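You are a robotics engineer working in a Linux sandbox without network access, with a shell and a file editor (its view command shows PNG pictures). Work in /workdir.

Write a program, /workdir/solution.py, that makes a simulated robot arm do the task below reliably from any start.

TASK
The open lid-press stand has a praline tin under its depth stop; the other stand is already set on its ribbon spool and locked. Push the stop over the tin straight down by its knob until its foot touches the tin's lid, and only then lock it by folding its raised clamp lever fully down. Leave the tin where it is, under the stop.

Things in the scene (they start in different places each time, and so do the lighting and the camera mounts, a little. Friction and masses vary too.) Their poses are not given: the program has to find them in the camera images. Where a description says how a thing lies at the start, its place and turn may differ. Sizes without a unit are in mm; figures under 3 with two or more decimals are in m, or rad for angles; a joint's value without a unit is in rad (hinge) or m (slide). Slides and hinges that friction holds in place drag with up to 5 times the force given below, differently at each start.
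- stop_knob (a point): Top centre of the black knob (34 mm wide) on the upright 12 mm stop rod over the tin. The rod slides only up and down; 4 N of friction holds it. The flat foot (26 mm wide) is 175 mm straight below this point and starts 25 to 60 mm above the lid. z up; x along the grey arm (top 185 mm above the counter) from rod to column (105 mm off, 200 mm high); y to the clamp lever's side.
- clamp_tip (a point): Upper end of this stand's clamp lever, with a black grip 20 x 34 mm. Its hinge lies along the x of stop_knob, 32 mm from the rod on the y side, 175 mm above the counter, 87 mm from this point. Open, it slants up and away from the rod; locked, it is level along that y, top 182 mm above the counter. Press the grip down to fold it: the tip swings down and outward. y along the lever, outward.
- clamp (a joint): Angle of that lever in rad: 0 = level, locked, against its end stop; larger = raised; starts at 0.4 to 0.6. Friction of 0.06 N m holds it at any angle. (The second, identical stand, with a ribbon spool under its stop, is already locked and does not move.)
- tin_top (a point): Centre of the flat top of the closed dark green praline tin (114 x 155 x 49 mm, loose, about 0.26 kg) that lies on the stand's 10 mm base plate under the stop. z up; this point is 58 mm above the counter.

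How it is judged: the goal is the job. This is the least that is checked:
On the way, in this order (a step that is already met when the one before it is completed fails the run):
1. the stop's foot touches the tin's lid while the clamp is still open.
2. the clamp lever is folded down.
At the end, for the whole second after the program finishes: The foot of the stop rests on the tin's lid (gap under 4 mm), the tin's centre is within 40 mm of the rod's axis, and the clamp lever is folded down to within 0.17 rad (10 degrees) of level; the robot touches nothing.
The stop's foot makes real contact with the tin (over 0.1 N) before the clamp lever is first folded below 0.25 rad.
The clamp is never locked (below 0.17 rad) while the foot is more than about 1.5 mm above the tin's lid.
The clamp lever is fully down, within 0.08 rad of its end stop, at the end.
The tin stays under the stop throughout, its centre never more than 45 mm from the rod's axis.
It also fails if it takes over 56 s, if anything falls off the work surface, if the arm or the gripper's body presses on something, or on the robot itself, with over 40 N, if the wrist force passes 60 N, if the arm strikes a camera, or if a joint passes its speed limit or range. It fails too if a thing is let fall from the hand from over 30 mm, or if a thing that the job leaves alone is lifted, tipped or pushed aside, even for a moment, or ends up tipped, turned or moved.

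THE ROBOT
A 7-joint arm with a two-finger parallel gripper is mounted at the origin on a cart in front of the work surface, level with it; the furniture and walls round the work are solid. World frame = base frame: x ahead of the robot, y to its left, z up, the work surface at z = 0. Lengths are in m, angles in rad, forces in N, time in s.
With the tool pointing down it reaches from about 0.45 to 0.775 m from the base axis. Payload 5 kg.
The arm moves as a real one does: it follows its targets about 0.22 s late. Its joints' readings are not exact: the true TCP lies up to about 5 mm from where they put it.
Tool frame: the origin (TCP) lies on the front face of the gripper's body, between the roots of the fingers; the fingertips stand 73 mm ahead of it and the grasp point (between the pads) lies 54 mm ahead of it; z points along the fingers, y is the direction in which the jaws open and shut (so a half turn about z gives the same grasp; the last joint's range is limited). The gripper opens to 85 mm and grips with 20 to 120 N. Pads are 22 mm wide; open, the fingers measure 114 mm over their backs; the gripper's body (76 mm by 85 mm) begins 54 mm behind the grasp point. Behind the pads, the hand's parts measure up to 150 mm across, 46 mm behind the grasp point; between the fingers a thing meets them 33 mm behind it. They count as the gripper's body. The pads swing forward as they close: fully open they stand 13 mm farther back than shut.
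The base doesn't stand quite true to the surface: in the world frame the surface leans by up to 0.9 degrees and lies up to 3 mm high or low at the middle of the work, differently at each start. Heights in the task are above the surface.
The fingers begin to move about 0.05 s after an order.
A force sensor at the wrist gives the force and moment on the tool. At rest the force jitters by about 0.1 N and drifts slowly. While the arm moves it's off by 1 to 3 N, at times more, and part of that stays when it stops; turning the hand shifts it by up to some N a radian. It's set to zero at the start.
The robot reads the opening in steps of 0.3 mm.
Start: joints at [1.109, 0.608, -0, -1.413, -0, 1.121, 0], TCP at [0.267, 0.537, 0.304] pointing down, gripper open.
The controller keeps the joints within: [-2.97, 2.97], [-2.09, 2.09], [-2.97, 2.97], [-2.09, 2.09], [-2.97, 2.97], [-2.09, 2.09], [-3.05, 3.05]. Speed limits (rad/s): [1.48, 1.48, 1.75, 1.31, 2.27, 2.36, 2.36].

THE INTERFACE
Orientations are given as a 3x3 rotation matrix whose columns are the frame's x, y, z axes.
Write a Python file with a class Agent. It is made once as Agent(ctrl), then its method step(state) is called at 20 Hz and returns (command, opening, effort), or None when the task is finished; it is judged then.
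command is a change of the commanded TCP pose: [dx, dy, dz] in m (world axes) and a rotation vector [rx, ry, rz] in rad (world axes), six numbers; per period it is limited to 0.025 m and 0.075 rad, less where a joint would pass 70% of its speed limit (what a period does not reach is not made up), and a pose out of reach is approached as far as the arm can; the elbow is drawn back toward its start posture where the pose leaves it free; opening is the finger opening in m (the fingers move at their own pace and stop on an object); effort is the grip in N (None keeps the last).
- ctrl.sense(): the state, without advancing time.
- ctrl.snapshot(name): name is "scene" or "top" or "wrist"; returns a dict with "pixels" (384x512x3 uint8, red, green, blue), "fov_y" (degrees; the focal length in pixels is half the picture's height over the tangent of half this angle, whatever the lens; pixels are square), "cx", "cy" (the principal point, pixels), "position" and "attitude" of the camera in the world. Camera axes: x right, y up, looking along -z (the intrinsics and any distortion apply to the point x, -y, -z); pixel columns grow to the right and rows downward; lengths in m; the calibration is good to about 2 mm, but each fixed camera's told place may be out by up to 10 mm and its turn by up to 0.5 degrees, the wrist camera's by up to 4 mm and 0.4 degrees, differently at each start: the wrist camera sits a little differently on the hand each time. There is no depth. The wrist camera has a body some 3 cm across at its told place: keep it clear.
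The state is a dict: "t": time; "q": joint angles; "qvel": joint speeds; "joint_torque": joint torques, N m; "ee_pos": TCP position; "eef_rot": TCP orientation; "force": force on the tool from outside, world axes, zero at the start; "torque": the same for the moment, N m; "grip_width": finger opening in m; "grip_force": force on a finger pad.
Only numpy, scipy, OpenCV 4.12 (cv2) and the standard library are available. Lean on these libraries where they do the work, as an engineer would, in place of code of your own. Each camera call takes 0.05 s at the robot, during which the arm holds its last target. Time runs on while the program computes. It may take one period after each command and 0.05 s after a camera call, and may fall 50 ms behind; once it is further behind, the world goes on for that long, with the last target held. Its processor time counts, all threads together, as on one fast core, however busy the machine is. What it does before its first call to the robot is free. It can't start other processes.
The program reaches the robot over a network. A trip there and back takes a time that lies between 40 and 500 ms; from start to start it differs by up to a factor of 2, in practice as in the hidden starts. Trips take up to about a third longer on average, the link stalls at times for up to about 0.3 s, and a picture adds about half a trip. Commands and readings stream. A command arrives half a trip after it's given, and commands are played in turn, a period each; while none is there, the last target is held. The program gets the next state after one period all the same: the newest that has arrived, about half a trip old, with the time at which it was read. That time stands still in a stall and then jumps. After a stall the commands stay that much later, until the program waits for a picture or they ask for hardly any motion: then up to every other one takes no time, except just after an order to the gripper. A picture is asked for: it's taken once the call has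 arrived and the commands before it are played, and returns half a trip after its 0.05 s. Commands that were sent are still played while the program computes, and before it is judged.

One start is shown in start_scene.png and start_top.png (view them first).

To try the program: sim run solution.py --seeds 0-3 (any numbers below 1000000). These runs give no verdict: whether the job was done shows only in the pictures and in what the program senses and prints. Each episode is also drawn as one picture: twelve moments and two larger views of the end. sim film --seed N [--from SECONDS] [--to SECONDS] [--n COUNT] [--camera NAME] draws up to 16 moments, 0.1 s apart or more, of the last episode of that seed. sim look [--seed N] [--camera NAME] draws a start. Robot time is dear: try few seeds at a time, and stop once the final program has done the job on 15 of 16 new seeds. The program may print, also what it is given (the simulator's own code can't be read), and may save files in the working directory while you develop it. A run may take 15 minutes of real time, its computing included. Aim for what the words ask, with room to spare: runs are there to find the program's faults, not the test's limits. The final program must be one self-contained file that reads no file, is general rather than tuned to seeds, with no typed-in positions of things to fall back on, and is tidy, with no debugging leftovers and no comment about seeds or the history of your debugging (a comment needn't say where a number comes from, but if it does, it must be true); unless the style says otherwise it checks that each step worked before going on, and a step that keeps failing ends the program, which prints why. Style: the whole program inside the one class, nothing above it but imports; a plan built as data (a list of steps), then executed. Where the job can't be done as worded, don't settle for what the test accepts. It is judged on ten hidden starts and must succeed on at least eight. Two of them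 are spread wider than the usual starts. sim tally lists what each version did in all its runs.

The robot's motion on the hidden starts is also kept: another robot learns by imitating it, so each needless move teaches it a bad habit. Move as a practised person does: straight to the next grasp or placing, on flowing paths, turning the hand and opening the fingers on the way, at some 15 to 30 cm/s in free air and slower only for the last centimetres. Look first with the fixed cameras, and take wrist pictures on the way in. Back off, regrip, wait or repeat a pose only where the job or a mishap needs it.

View /workdir/start_scene.png

View /workdir/start_top.png

```bash
cd /workdir; ls -la; sim --help; sim run --help; sim look --help; sim film --help; nproc; python3 -V
```

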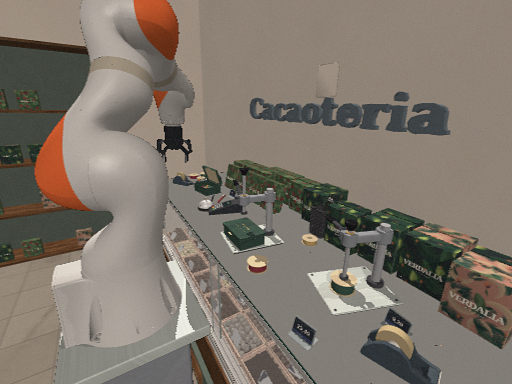

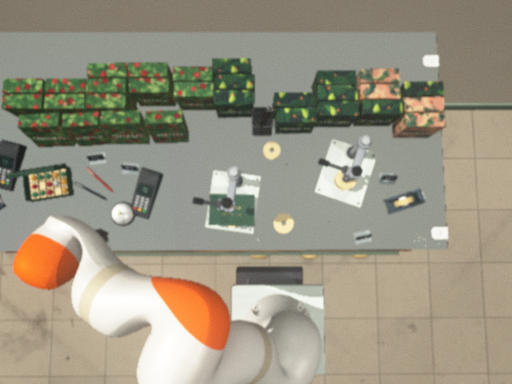

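```text
total 640
drwxr-xr-x  3 agent agent   4096 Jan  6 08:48 .
drwxr-xr-x 23 root  root    4096 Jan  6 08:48 ..
drwxr-xr-x  2 agent agent   4096 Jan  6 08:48 pics
-rw-r--r--  1 agent agent 326015 Jan  1  1970 start_scene.png
-rw-r--r--  1 agent agent 311505 Jan  1  1970 start_top.png
usage: sim [-h] {run,look,film,tally} ...

positional arguments:
  {run,look,film,tally}

options:
  -h, --help            show this help message and exit
usage: sim run [-h] [--seeds SEEDS] [--film] program

positional arguments:
  program

options:
  -h, --help     show this help message and exit
  --seeds SEEDS
  --film
usage: sim look [-h] [--seed SEED] [--camera CAMERA]

options:
  -h, --help       show this help message and exit
  --seed SEED
  --camera CAMERA
usage: sim film [-h] [--seed SEED] [--from START] [--to STOP] [--n N]
                [--camera CAMERA]

options:
  -h, --help       show this help message and exit
  --seed SEED
  --from START
  --to STOP
  --n N
  --camera CAMERA
4
Python 3.13.15
```

```bash
cd /workdir; for s in 0 1 2; do sim look --seed $s; done; sim look --seed 0 --camera wrist; sim look --seed 0 --camera top; ls -la pics; python3 -c "
import cv2,scipy,numpy;print(cv2.__version__,scipy.__version__,numpy.__version__)"; pip list 2>/dev/null
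```

```text
picture: /workdir/pics/look_1.png
picture: /workdir/pics/look_2.png
picture: /workdir/pics/look_3.png
picture: /workdir/pics/look_4.png
picture: /workdir/pics/look_5.png
total 1472
drwxr-xr-x 2 agent agent   4096 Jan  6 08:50 .
drwxr-xr-x 3 agent agent   4096 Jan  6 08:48 ..
-rw-r--r-- 1 agent agent 320391 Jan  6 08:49 look_1.png
-rw-r--r-- 1 agent agent 326310 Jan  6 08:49 look_2.png
-rw-r--r-- 1 agent agent 328142 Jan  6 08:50 look_3.png
-rw-r--r-- 1 agent agent 193580 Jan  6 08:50 look_4.png
-rw-r--r-- 1 agent agent 316559 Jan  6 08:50 look_5.png
4.12.0 1.16.1 2.3.5
```

View /workdir/pics/look_1.png

View /workdir/pics/look_2.png

View /workdir/pics/look_3.png

View /workdir/pics/look_4.png

View /workdir/pics/look_5.png

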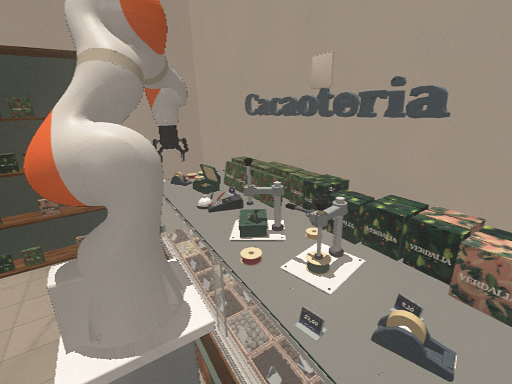

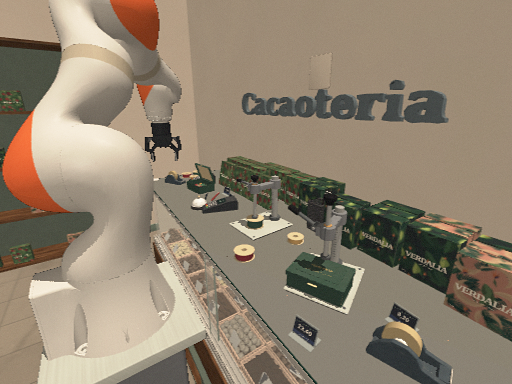

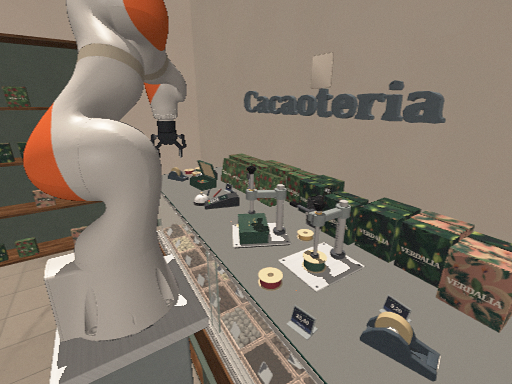

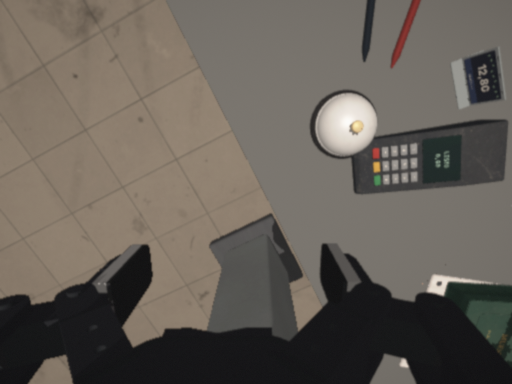

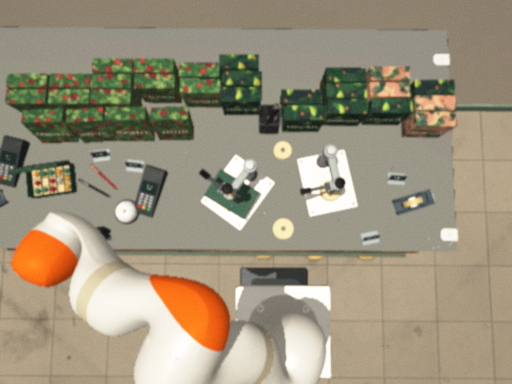

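```bash
cd /workdir; mkdir -p dev data; cat > dev/cap.py <<'E'
import numpy as np, pickle, time, os
class Agent:
    def __init__(s, ctrl): s.c=ctrl
    def step(s, st):
        d={'state':st}
        for n in ('top','scene','wrist'):
            d[n]=s.c.snapshot(n); print(n, s.c.sense()['t'], {k:(np.round(v,4).tolist() if not isinstance(v,str) else v) for k,v in d[n].items() if k!='pixels'})
        print(st)
        pickle.dump(d,open('/workdir/data/cap_%d.pkl'%time.time_ns(),'wb'))
        return None
E
time sim run dev/cap.py --seeds 0-1; ls data pics
```

```text
seed 0: ran (2.3 s)
  peaks (forces smoothed over 0.04 s; joint_speed as a share of its limit): {'wrist_N': 0.03, 'joint_speed': 0.0}
  printed:
    top 0.2333 {'fov_y': 47.4557, 'cx': 258.5632, 'cy': 192.8775, 'position': [0.2978, 0.0739, 1.5201], 'attitude': [[-0.0002, 0.9934, -0.1147], [-1.0, -0.001, -0.0067], [-0.0067, 0.1147, 0.9934]]}
    scene 0.5833 {'fov_y': 74.0, 'cx': 260.1612, 'cy': 189.4601, 'position': [-0.0072, -0.6248, 0.4648], 'attitude': [[0.8364, 0.1933, -0.5129], [-0.5467, 0.2285, -0.8055], [-0.0385, 0.9542, 0.2968]]}
    wrist 0.8917 {'fov_y': 68.9077, 'cx': 260.6106, 'cy': 195.7746, 'position': [0.3103, 0.5881, 0.3745], 'attitude': [[0.8953, 0.4298, 0.117], [-0.4455, 0.864, 0.2345], [-0.0003, -0.2621, 0.965]]}
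    {'t': 0.0, 'q': array([ 1.10897442e+00,  6.07785876e-01,  4.89636895e-05, -1.41318998e+00,
           -2.40870249e-08,  1.12053336e+00,  4.82680230e-05]), 'qvel': array([-0.00124247, -0.00046502, -0.00085115,  0.00036682,  0.00038117,
            0.00257575,  0.00054025]), 'joint_torque': array([-2.61237246e-01, -5.83404051e+01, -6.14516352e-01,  2.38788208e+01,
           -6.51597356e-01,  2.64346709e-02,  2.08478006e-02]), 'ee_pos': array([0.26732853, 0.53716396, 0.30393318]), 'eef_rot': array([[ 4.45587114e-01,  8.95238585e-01,  1.21631569e-05],
           [ 8.95238581e-01, -4.45587113e-01,  8.71480403e-05],
           [ 8.34380342e-05, -2.79431165e-05, -9.99999996e-01]]), 'force': array([0., 0., 0.]), 'torque': array([-0.00326688, -0.00211314, -0.00491391]), 'grip_force': 0.0, 'grip_width': 0.085425}
seed 1: ran (2.33 s)
  peaks (forces smoothed over 0.04 s; joint_speed as a share of its limit): {'wrist_N': 0.04, 'joint_speed': 0.0}
  printed:
    top 0.2417 {'fov_y': 47.4557, 'cx': 258.5632, 'cy': 192.8775, 'position': [0.311, 0.0786, 1.5112], 'attitude': [[-0.0191, 0.9967, -0.0784], [-0.9998, -0.0187, 0.0048], [0.0033, 0.0785, 0.9969]]}
    scene 0.575 {'fov_y': 74.0, 'cx': 260.1612, 'cy': 189.4601, 'position': [0.0164, -0.601, 0.4723], 'attitude': [[0.8343, 0.1843, -0.5196], [-0.5511, 0.256, -0.7942], [-0.0133, 0.9489, 0.3152]]}
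    wrist 0.9 {'fov_y': 68.9077, 'cx': 260.6106, 'cy': 195.7746, 'position': [0.3103, 0.5881, 0.3745], 'attitude': [[0.8953, 0.4298, 0.117], [-0.4455, 0.864, 0.2345], [-0.0003, -0.2621, 0.965]]}
    {'t': 0.0, 'q': array([ 1.10900538e+00,  6.07814368e-01,  5.81053710e-06, -1.41322069e+00,
            8.70598560e-06,  1.12061568e+00, -1.30143744e-05]), 'qvel': array([-9.58415113e-04, -4.73584546e-05,  1.47759496e-03,  1.23005476e-03,
            8.15439344e-04,  1.14686753e-03,  7.54891181e-04]), 'joint_torque': array([-6.59275588e-01, -5.78321955e+01, -7.86372075e-01,  2.40971906e+01,
           -6.53233460e-01, -2.86565354e-03,  2.04224485e-02]), 'ee_pos': array([0.26731606, 0.53713377, 0.30390502]), 'eef_rot': array([[ 4.45539649e-01,  8.95262207e-01, -3.58681654e-05],
           [ 8.95262206e-01, -4.45539651e-01, -4.70306768e-05],
           [-5.80854774e-05, -1.11573816e-05, -9.99999998e-01]]), 'force': array([0., 0., 0.]), 'torque': array([ 0.0048491 , -0.01109451,  0.00328242]), 'grip_force': 0.0, 'grip_width': 0.085425}
2 run
data:
cap_1799225428946962273.pkl
cap_1799225429005380860.pkl

pics:
look_1.png
look_2.png
look_3.png
look_4.png
look_5.png

real	0m4.255s
user	0m0.023s
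sys	0m0.004s
```

```bash
cd /workdir; sim run dev/cap.py --seeds 2-15 | grep -E "^ +top"; cat > dev/v.py <<'E'
import pickle,glob,cv2,numpy as np
fs=sorted(glob.glob('data/cap_*.pkl'))
ims=[]
for f in fs:
    d=pickle.load(open(f,'rb'))
    ims.append(cv2.resize(d['top']['pixels'][110:260,160:420,::-1],None,fx=2,fy=2,interpolation=cv2.INTER_CUBIC))
cv2.imwrite('data/tops.png',np.vstack([np.hstack(ims[i:i+4]) for i in range(0,16,4)]))
ims=[]
for f in fs:
    d=pickle.load(open(f,'rb'))
    ims.append(cv2.resize(d['scene']['pixels'][140:330,180:440,::-1],None,fx=2,fy=2,interpolation=cv2.INTER_CUBIC))
cv2.imwrite('data/scenes.png',np.vstack([np.hstack(ims[i:i+4]) for i in range(0,16,4)]))
E
python3 dev/v.py
```

View /workdir/data/tops.png

View /workdir/data/scenes.png

```text
    top 0.2667 {'fov_y': 47.4557, 'cx': 258.5632, 'cy': 192.8775, 'position': [0.278, 0.0519, 1.5419], 'attitude': [[-0.0299, 0.9928, -0.1161], [-0.9994, -0.0317, -0.0141], [-0.0177, 0.1156, 0.9931]]}
    top 0.2083 {'fov_y': 47.4557, 'cx': 258.5632, 'cy': 192.8775, 'position': [0.274, 0.0612, 1.5324], 'attitude': [[-0.0123, 0.9935, -0.113], [-0.9999, -0.0129, -0.0046], [-0.0061, 0.113, 0.9936]]}
    top 0.275 {'fov_y': 47.4557, 'cx': 258.5632, 'cy': 192.8775, 'position': [0.3086, 0.079, 1.5086], 'attitude': [[-0.0354, 0.9935, -0.1082], [-0.9993, -0.0344, 0.0112], [0.0074, 0.1085, 0.9941]]}
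    top 0.45 {'fov_y': 47.4557, 'cx': 258.5632, 'cy': 192.8775, 'position': [0.2714, 0.0547, 1.5348], 'attitude': [[-0.0225, 0.9921, -0.1233], [-0.9997, -0.0237, -0.0084], [-0.0112, 0.1231, 0.9923]]}
    top 0.225 {'fov_y': 47.4557, 'cx': 258.5632, 'cy': 192.8775, 'position': [0.2934, 0.0527, 1.5434], 'attitude': [[0.0253, 0.9947, -0.0995], [-0.9997, 0.0249, -0.0054], [-0.0029, 0.0996, 0.995]]}
    top 0.2333 {'fov_y': 47.4557, 'cx': 258.5632, 'cy': 192.8775, 'position': [0.282, 0.0659, 1.5078], 'attitude': [[-0.0141, 0.994, -0.1081], [-0.9998, -0.0126, 0.015], [0.0136, 0.1083, 0.994]]}
    top 0.3083 {'fov_y': 47.4557, 'cx': 258.5632, 'cy': 192.8775, 'position': [0.2777, 0.0809, 1.5321], 'attitude': [[-0.0301, 0.992, -0.1225], [-0.9995, -0.0283, 0.0164], [0.0128, 0.1229, 0.9923]]}
    top 0.325 {'fov_y': 47.4557, 'cx': 258.5632, 'cy': 192.8775, 'position': [0.2866, 0.0802, 1.5363], 'attitude': [[0.0085, 0.993, -0.1176], [-0.9999, 0.0077, -0.0075], [-0.0065, 0.1177, 0.993]]}
    top 0.2333 {'fov_y': 47.4557, 'cx': 258.5632, 'cy': 192.8775, 'position': [0.2996, 0.0596, 1.5438], 'attitude': [[-0.0303, 0.9947, -0.0983], [-0.9995, -0.0298, 0.0059], [0.0029, 0.0984, 0.9951]]}
    top 0.3083 {'fov_y': 47.4557, 'cx': 258.5632, 'cy': 192.8775, 'position': [0.2609, 0.0803, 1.5055], 'attitude': [[0.0109, 0.9904, -0.1376], [-0.9999, 0.0115, 0.004], [0.0056, 0.1376, 0.9905]]}
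    top 0.2333 {'fov_y': 47.4557, 'cx': 258.5632, 'cy': 192.8775, 'position': [0.2583, 0.0783, 1.5391], 'attitude': [[0.0223, 0.9912, -0.1307], [-0.9997, 0.0233, 0.0058], [0.0088, 0.1306, 0.9914]]}
    top 0.225 {'fov_y': 47.4557, 'cx': 258.5632, 'cy': 192.8775, 'position': [0.3079, 0.0556, 1.5208], 'attitude': [[-0.0198, 0.9956, -0.0917], [-0.9996, -0.0217, -0.0196], [-0.0215, 0.0913, 0.9956]]}
    top 0.275 {'fov_y': 47.4557, 'cx': 258.5632, 'cy': 192.8775, 'position': [0.2597, 0.0823, 1.5084], 'attitude': [[-0.0194, 0.9897, -0.1421], [-0.9998, -0.0196, 0.0004], [-0.0024, 0.1421, 0.9899]]}
    top 0.3333 {'fov_y': 47.4557, 'cx': 258.5632, 'cy': 192.8775, 'position': [0.2726, 0.0411, 1.5067], 'attitude': [[-0.0047, 0.9925, -0.1219], [-0.9996, -0.0082, -0.0284], [-0.0292, 0.1217, 0.9921]]}
```

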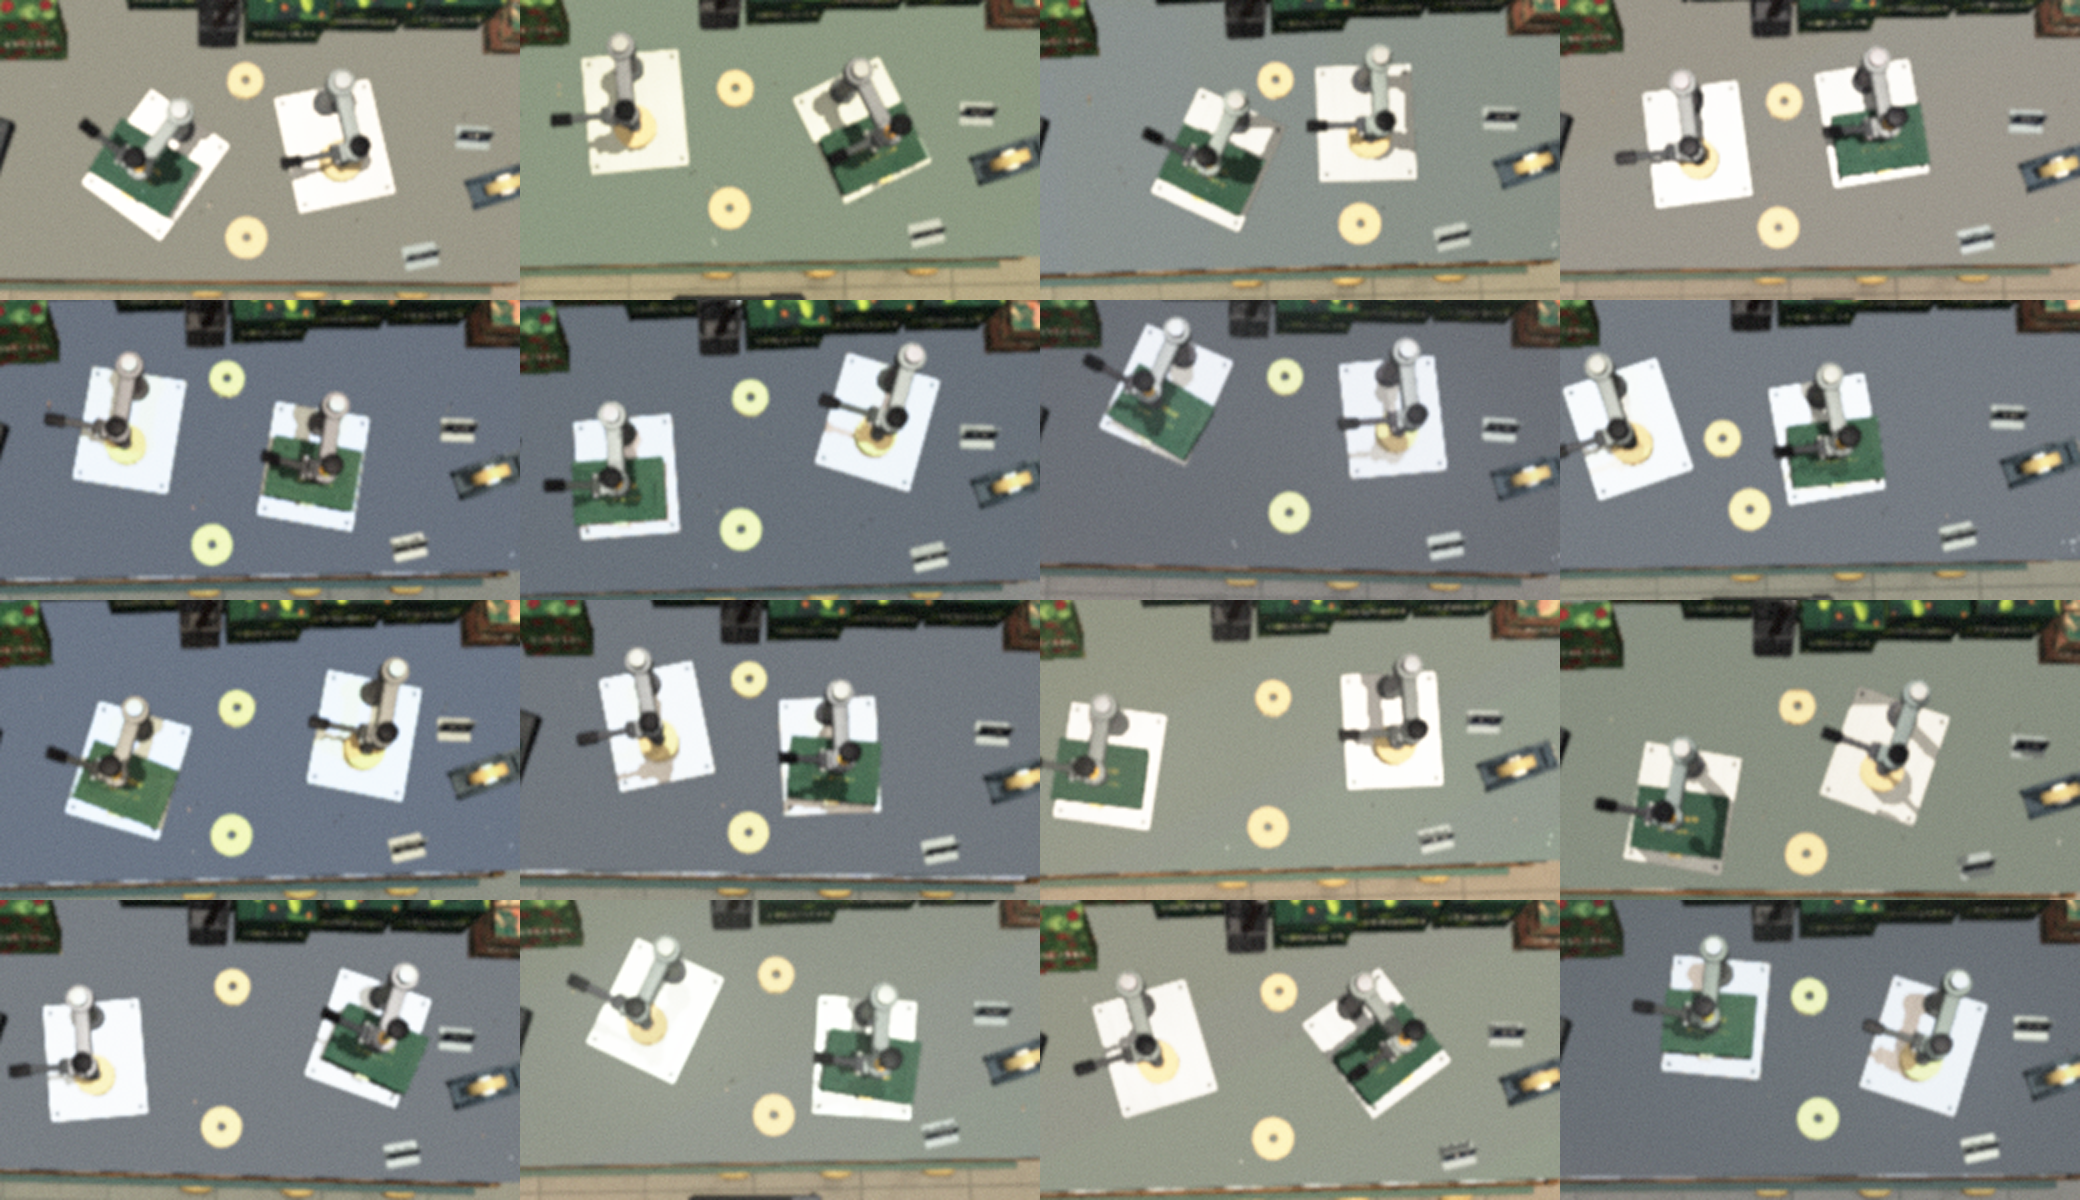

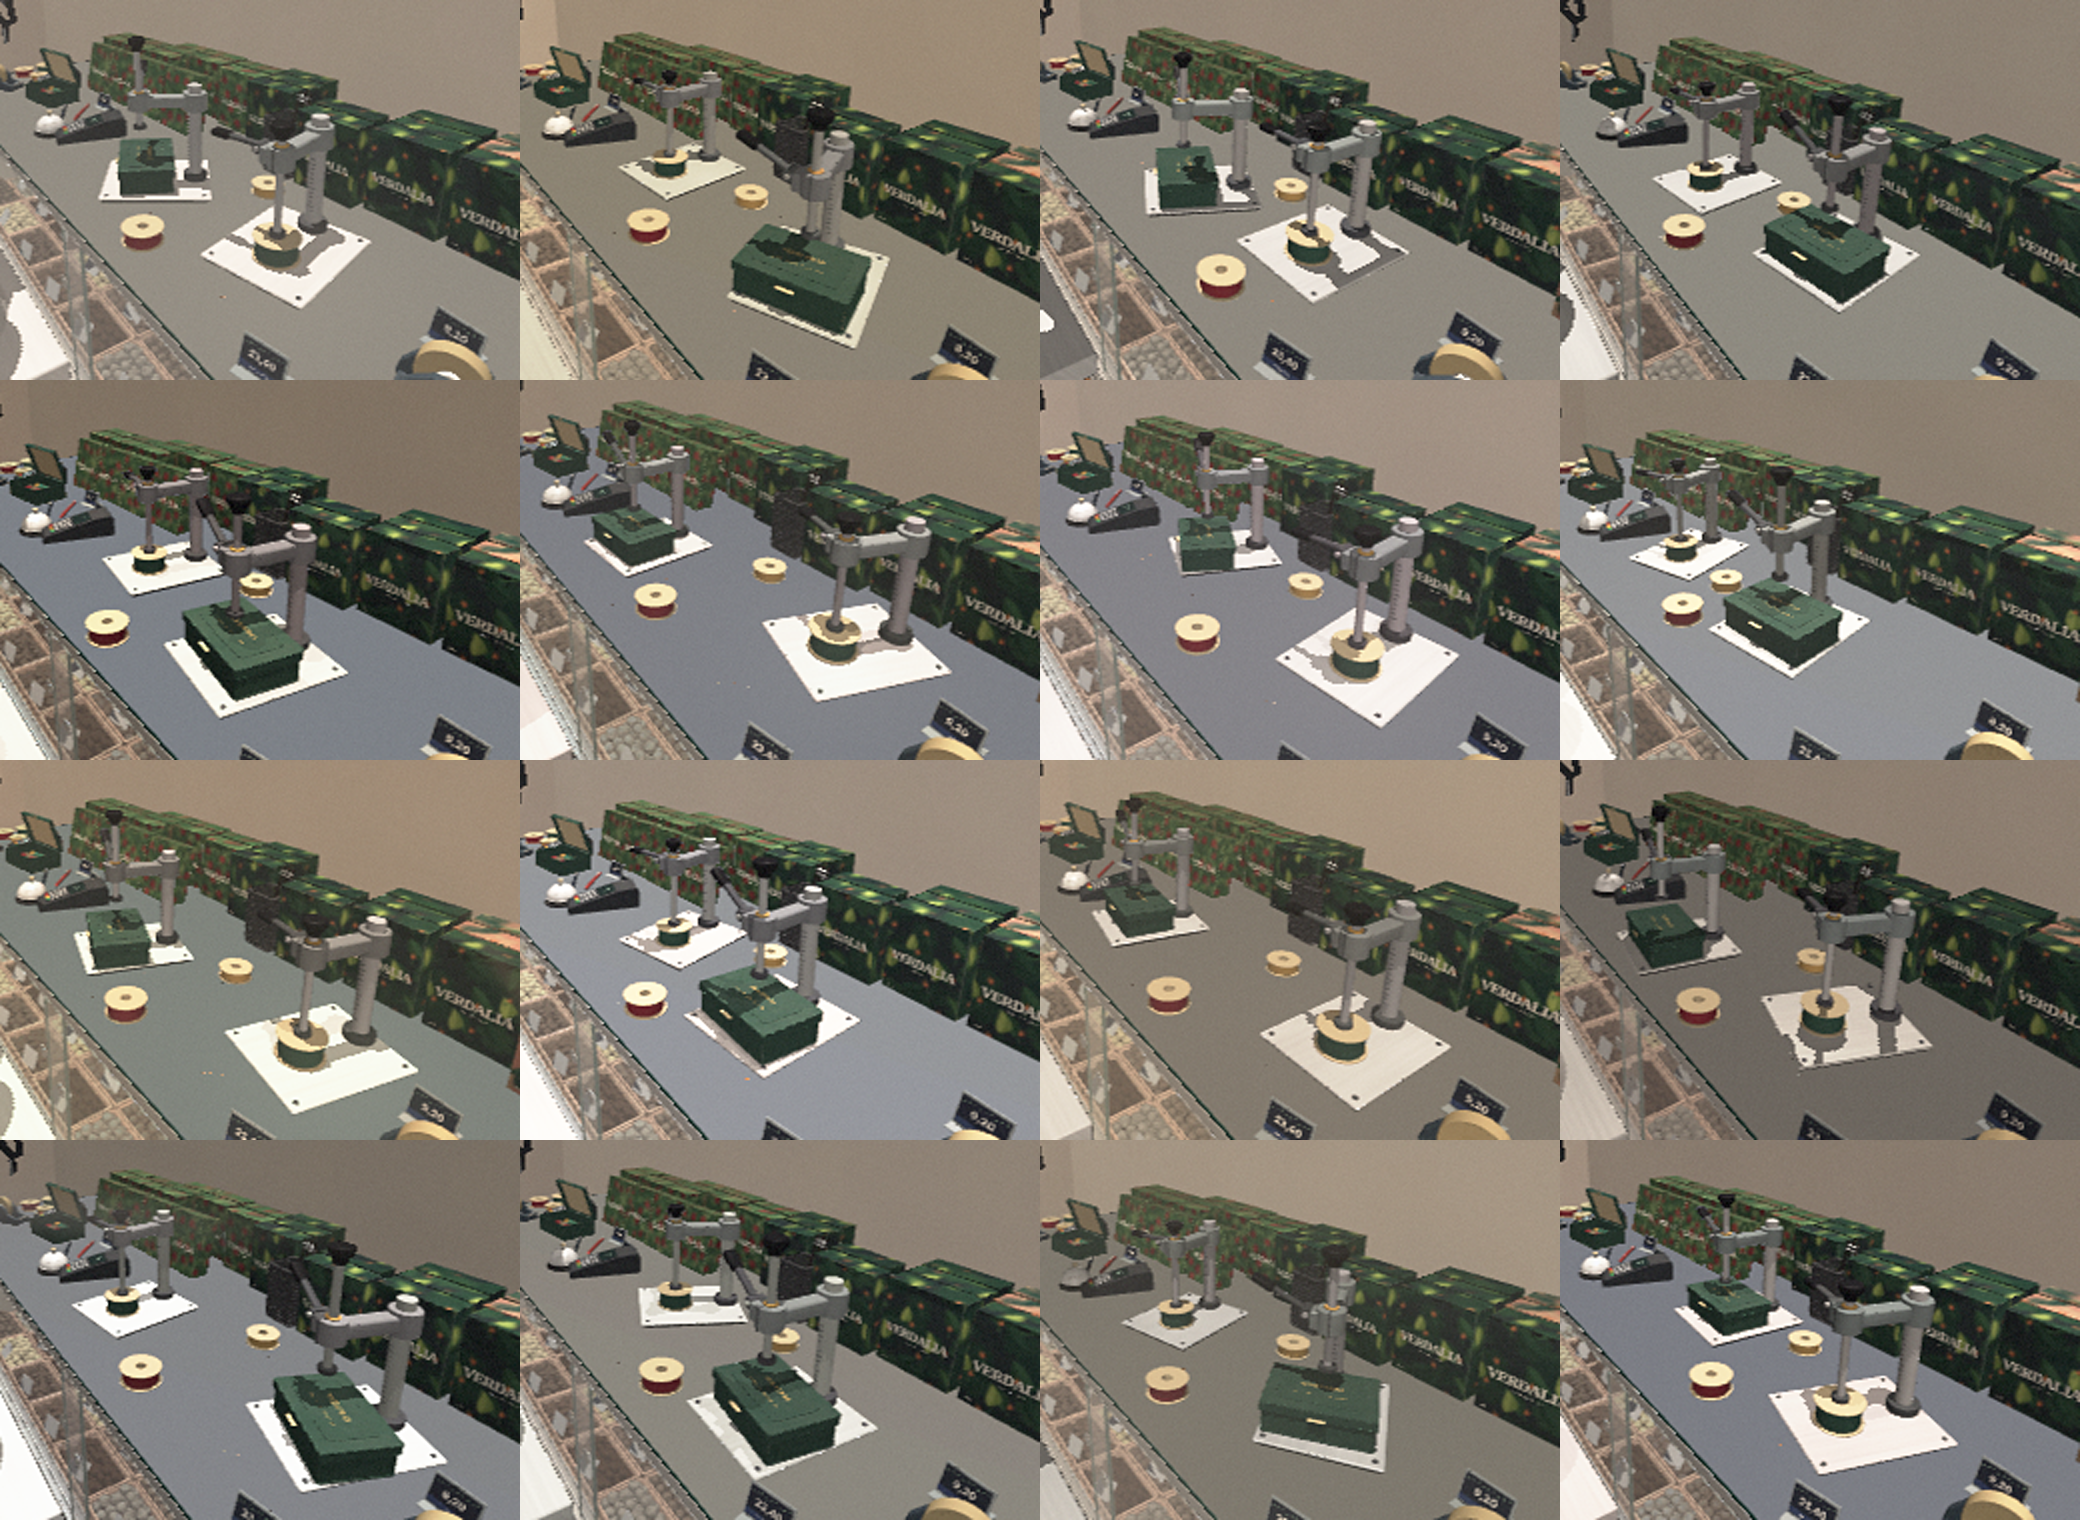

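```bash
cd /workdir; cat > dev/common.py <<'E'
import pickle,glob,cv2,numpy as np
def proj(c,P):
    f=192/np.tan(np.radians(c['fov_y'])/2)
    q=(np.asarray(P)-c['position'])@c['attitude']
    return np.stack([c['cx']+f*q[...,0]/-q[...,2],c['cy']-f*q[...,1]/-q[...,2]],-1)
def back(c,uv,z):
    f=192/np.tan(np.radians(c['fov_y'])/2); uv=np.asarray(uv,float)
    d=np.stack([(uv[...,0]-c['cx'])/f,-(uv[...,1]-c['cy'])/f,-np.ones(uv.shape[:-1])],-1)@np.array(c['attitude']).T
    return c['position']+d*((z-c['position'][2])/d[...,2])[...,None]
caps=[pickle.load(open(f,'rb')) for f in sorted(glob.glob('/workdir/data/cap_*.pkl'))]
E
cat > dev/v2.py <<'E'
from common import *
out=[]
for i,d in enumerate(caps):
    c=d['top']
    X,Y=np.meshgrid(np.arange(.8,.35,-.002),np.arange(.4,-.45,-.002),indexing='ij')
    uv=proj(c,np.stack([X,Y,X*0+.01],-1)).astype(np.float32)
    out.append(cv2.remap(c['pixels'],uv[...,0],uv[...,1],cv2.INTER_CUBIC)[...,::-1])
cv2.imwrite('data/rect.png',cv2.resize(np.vstack([np.hstack(out[i:i+2]) for i in (0,2)]),None,fx=2,fy=2,interpolation=cv2.INTER_CUBIC))
E
python3 dev/v2.py
```

View /workdir/data/rect.png

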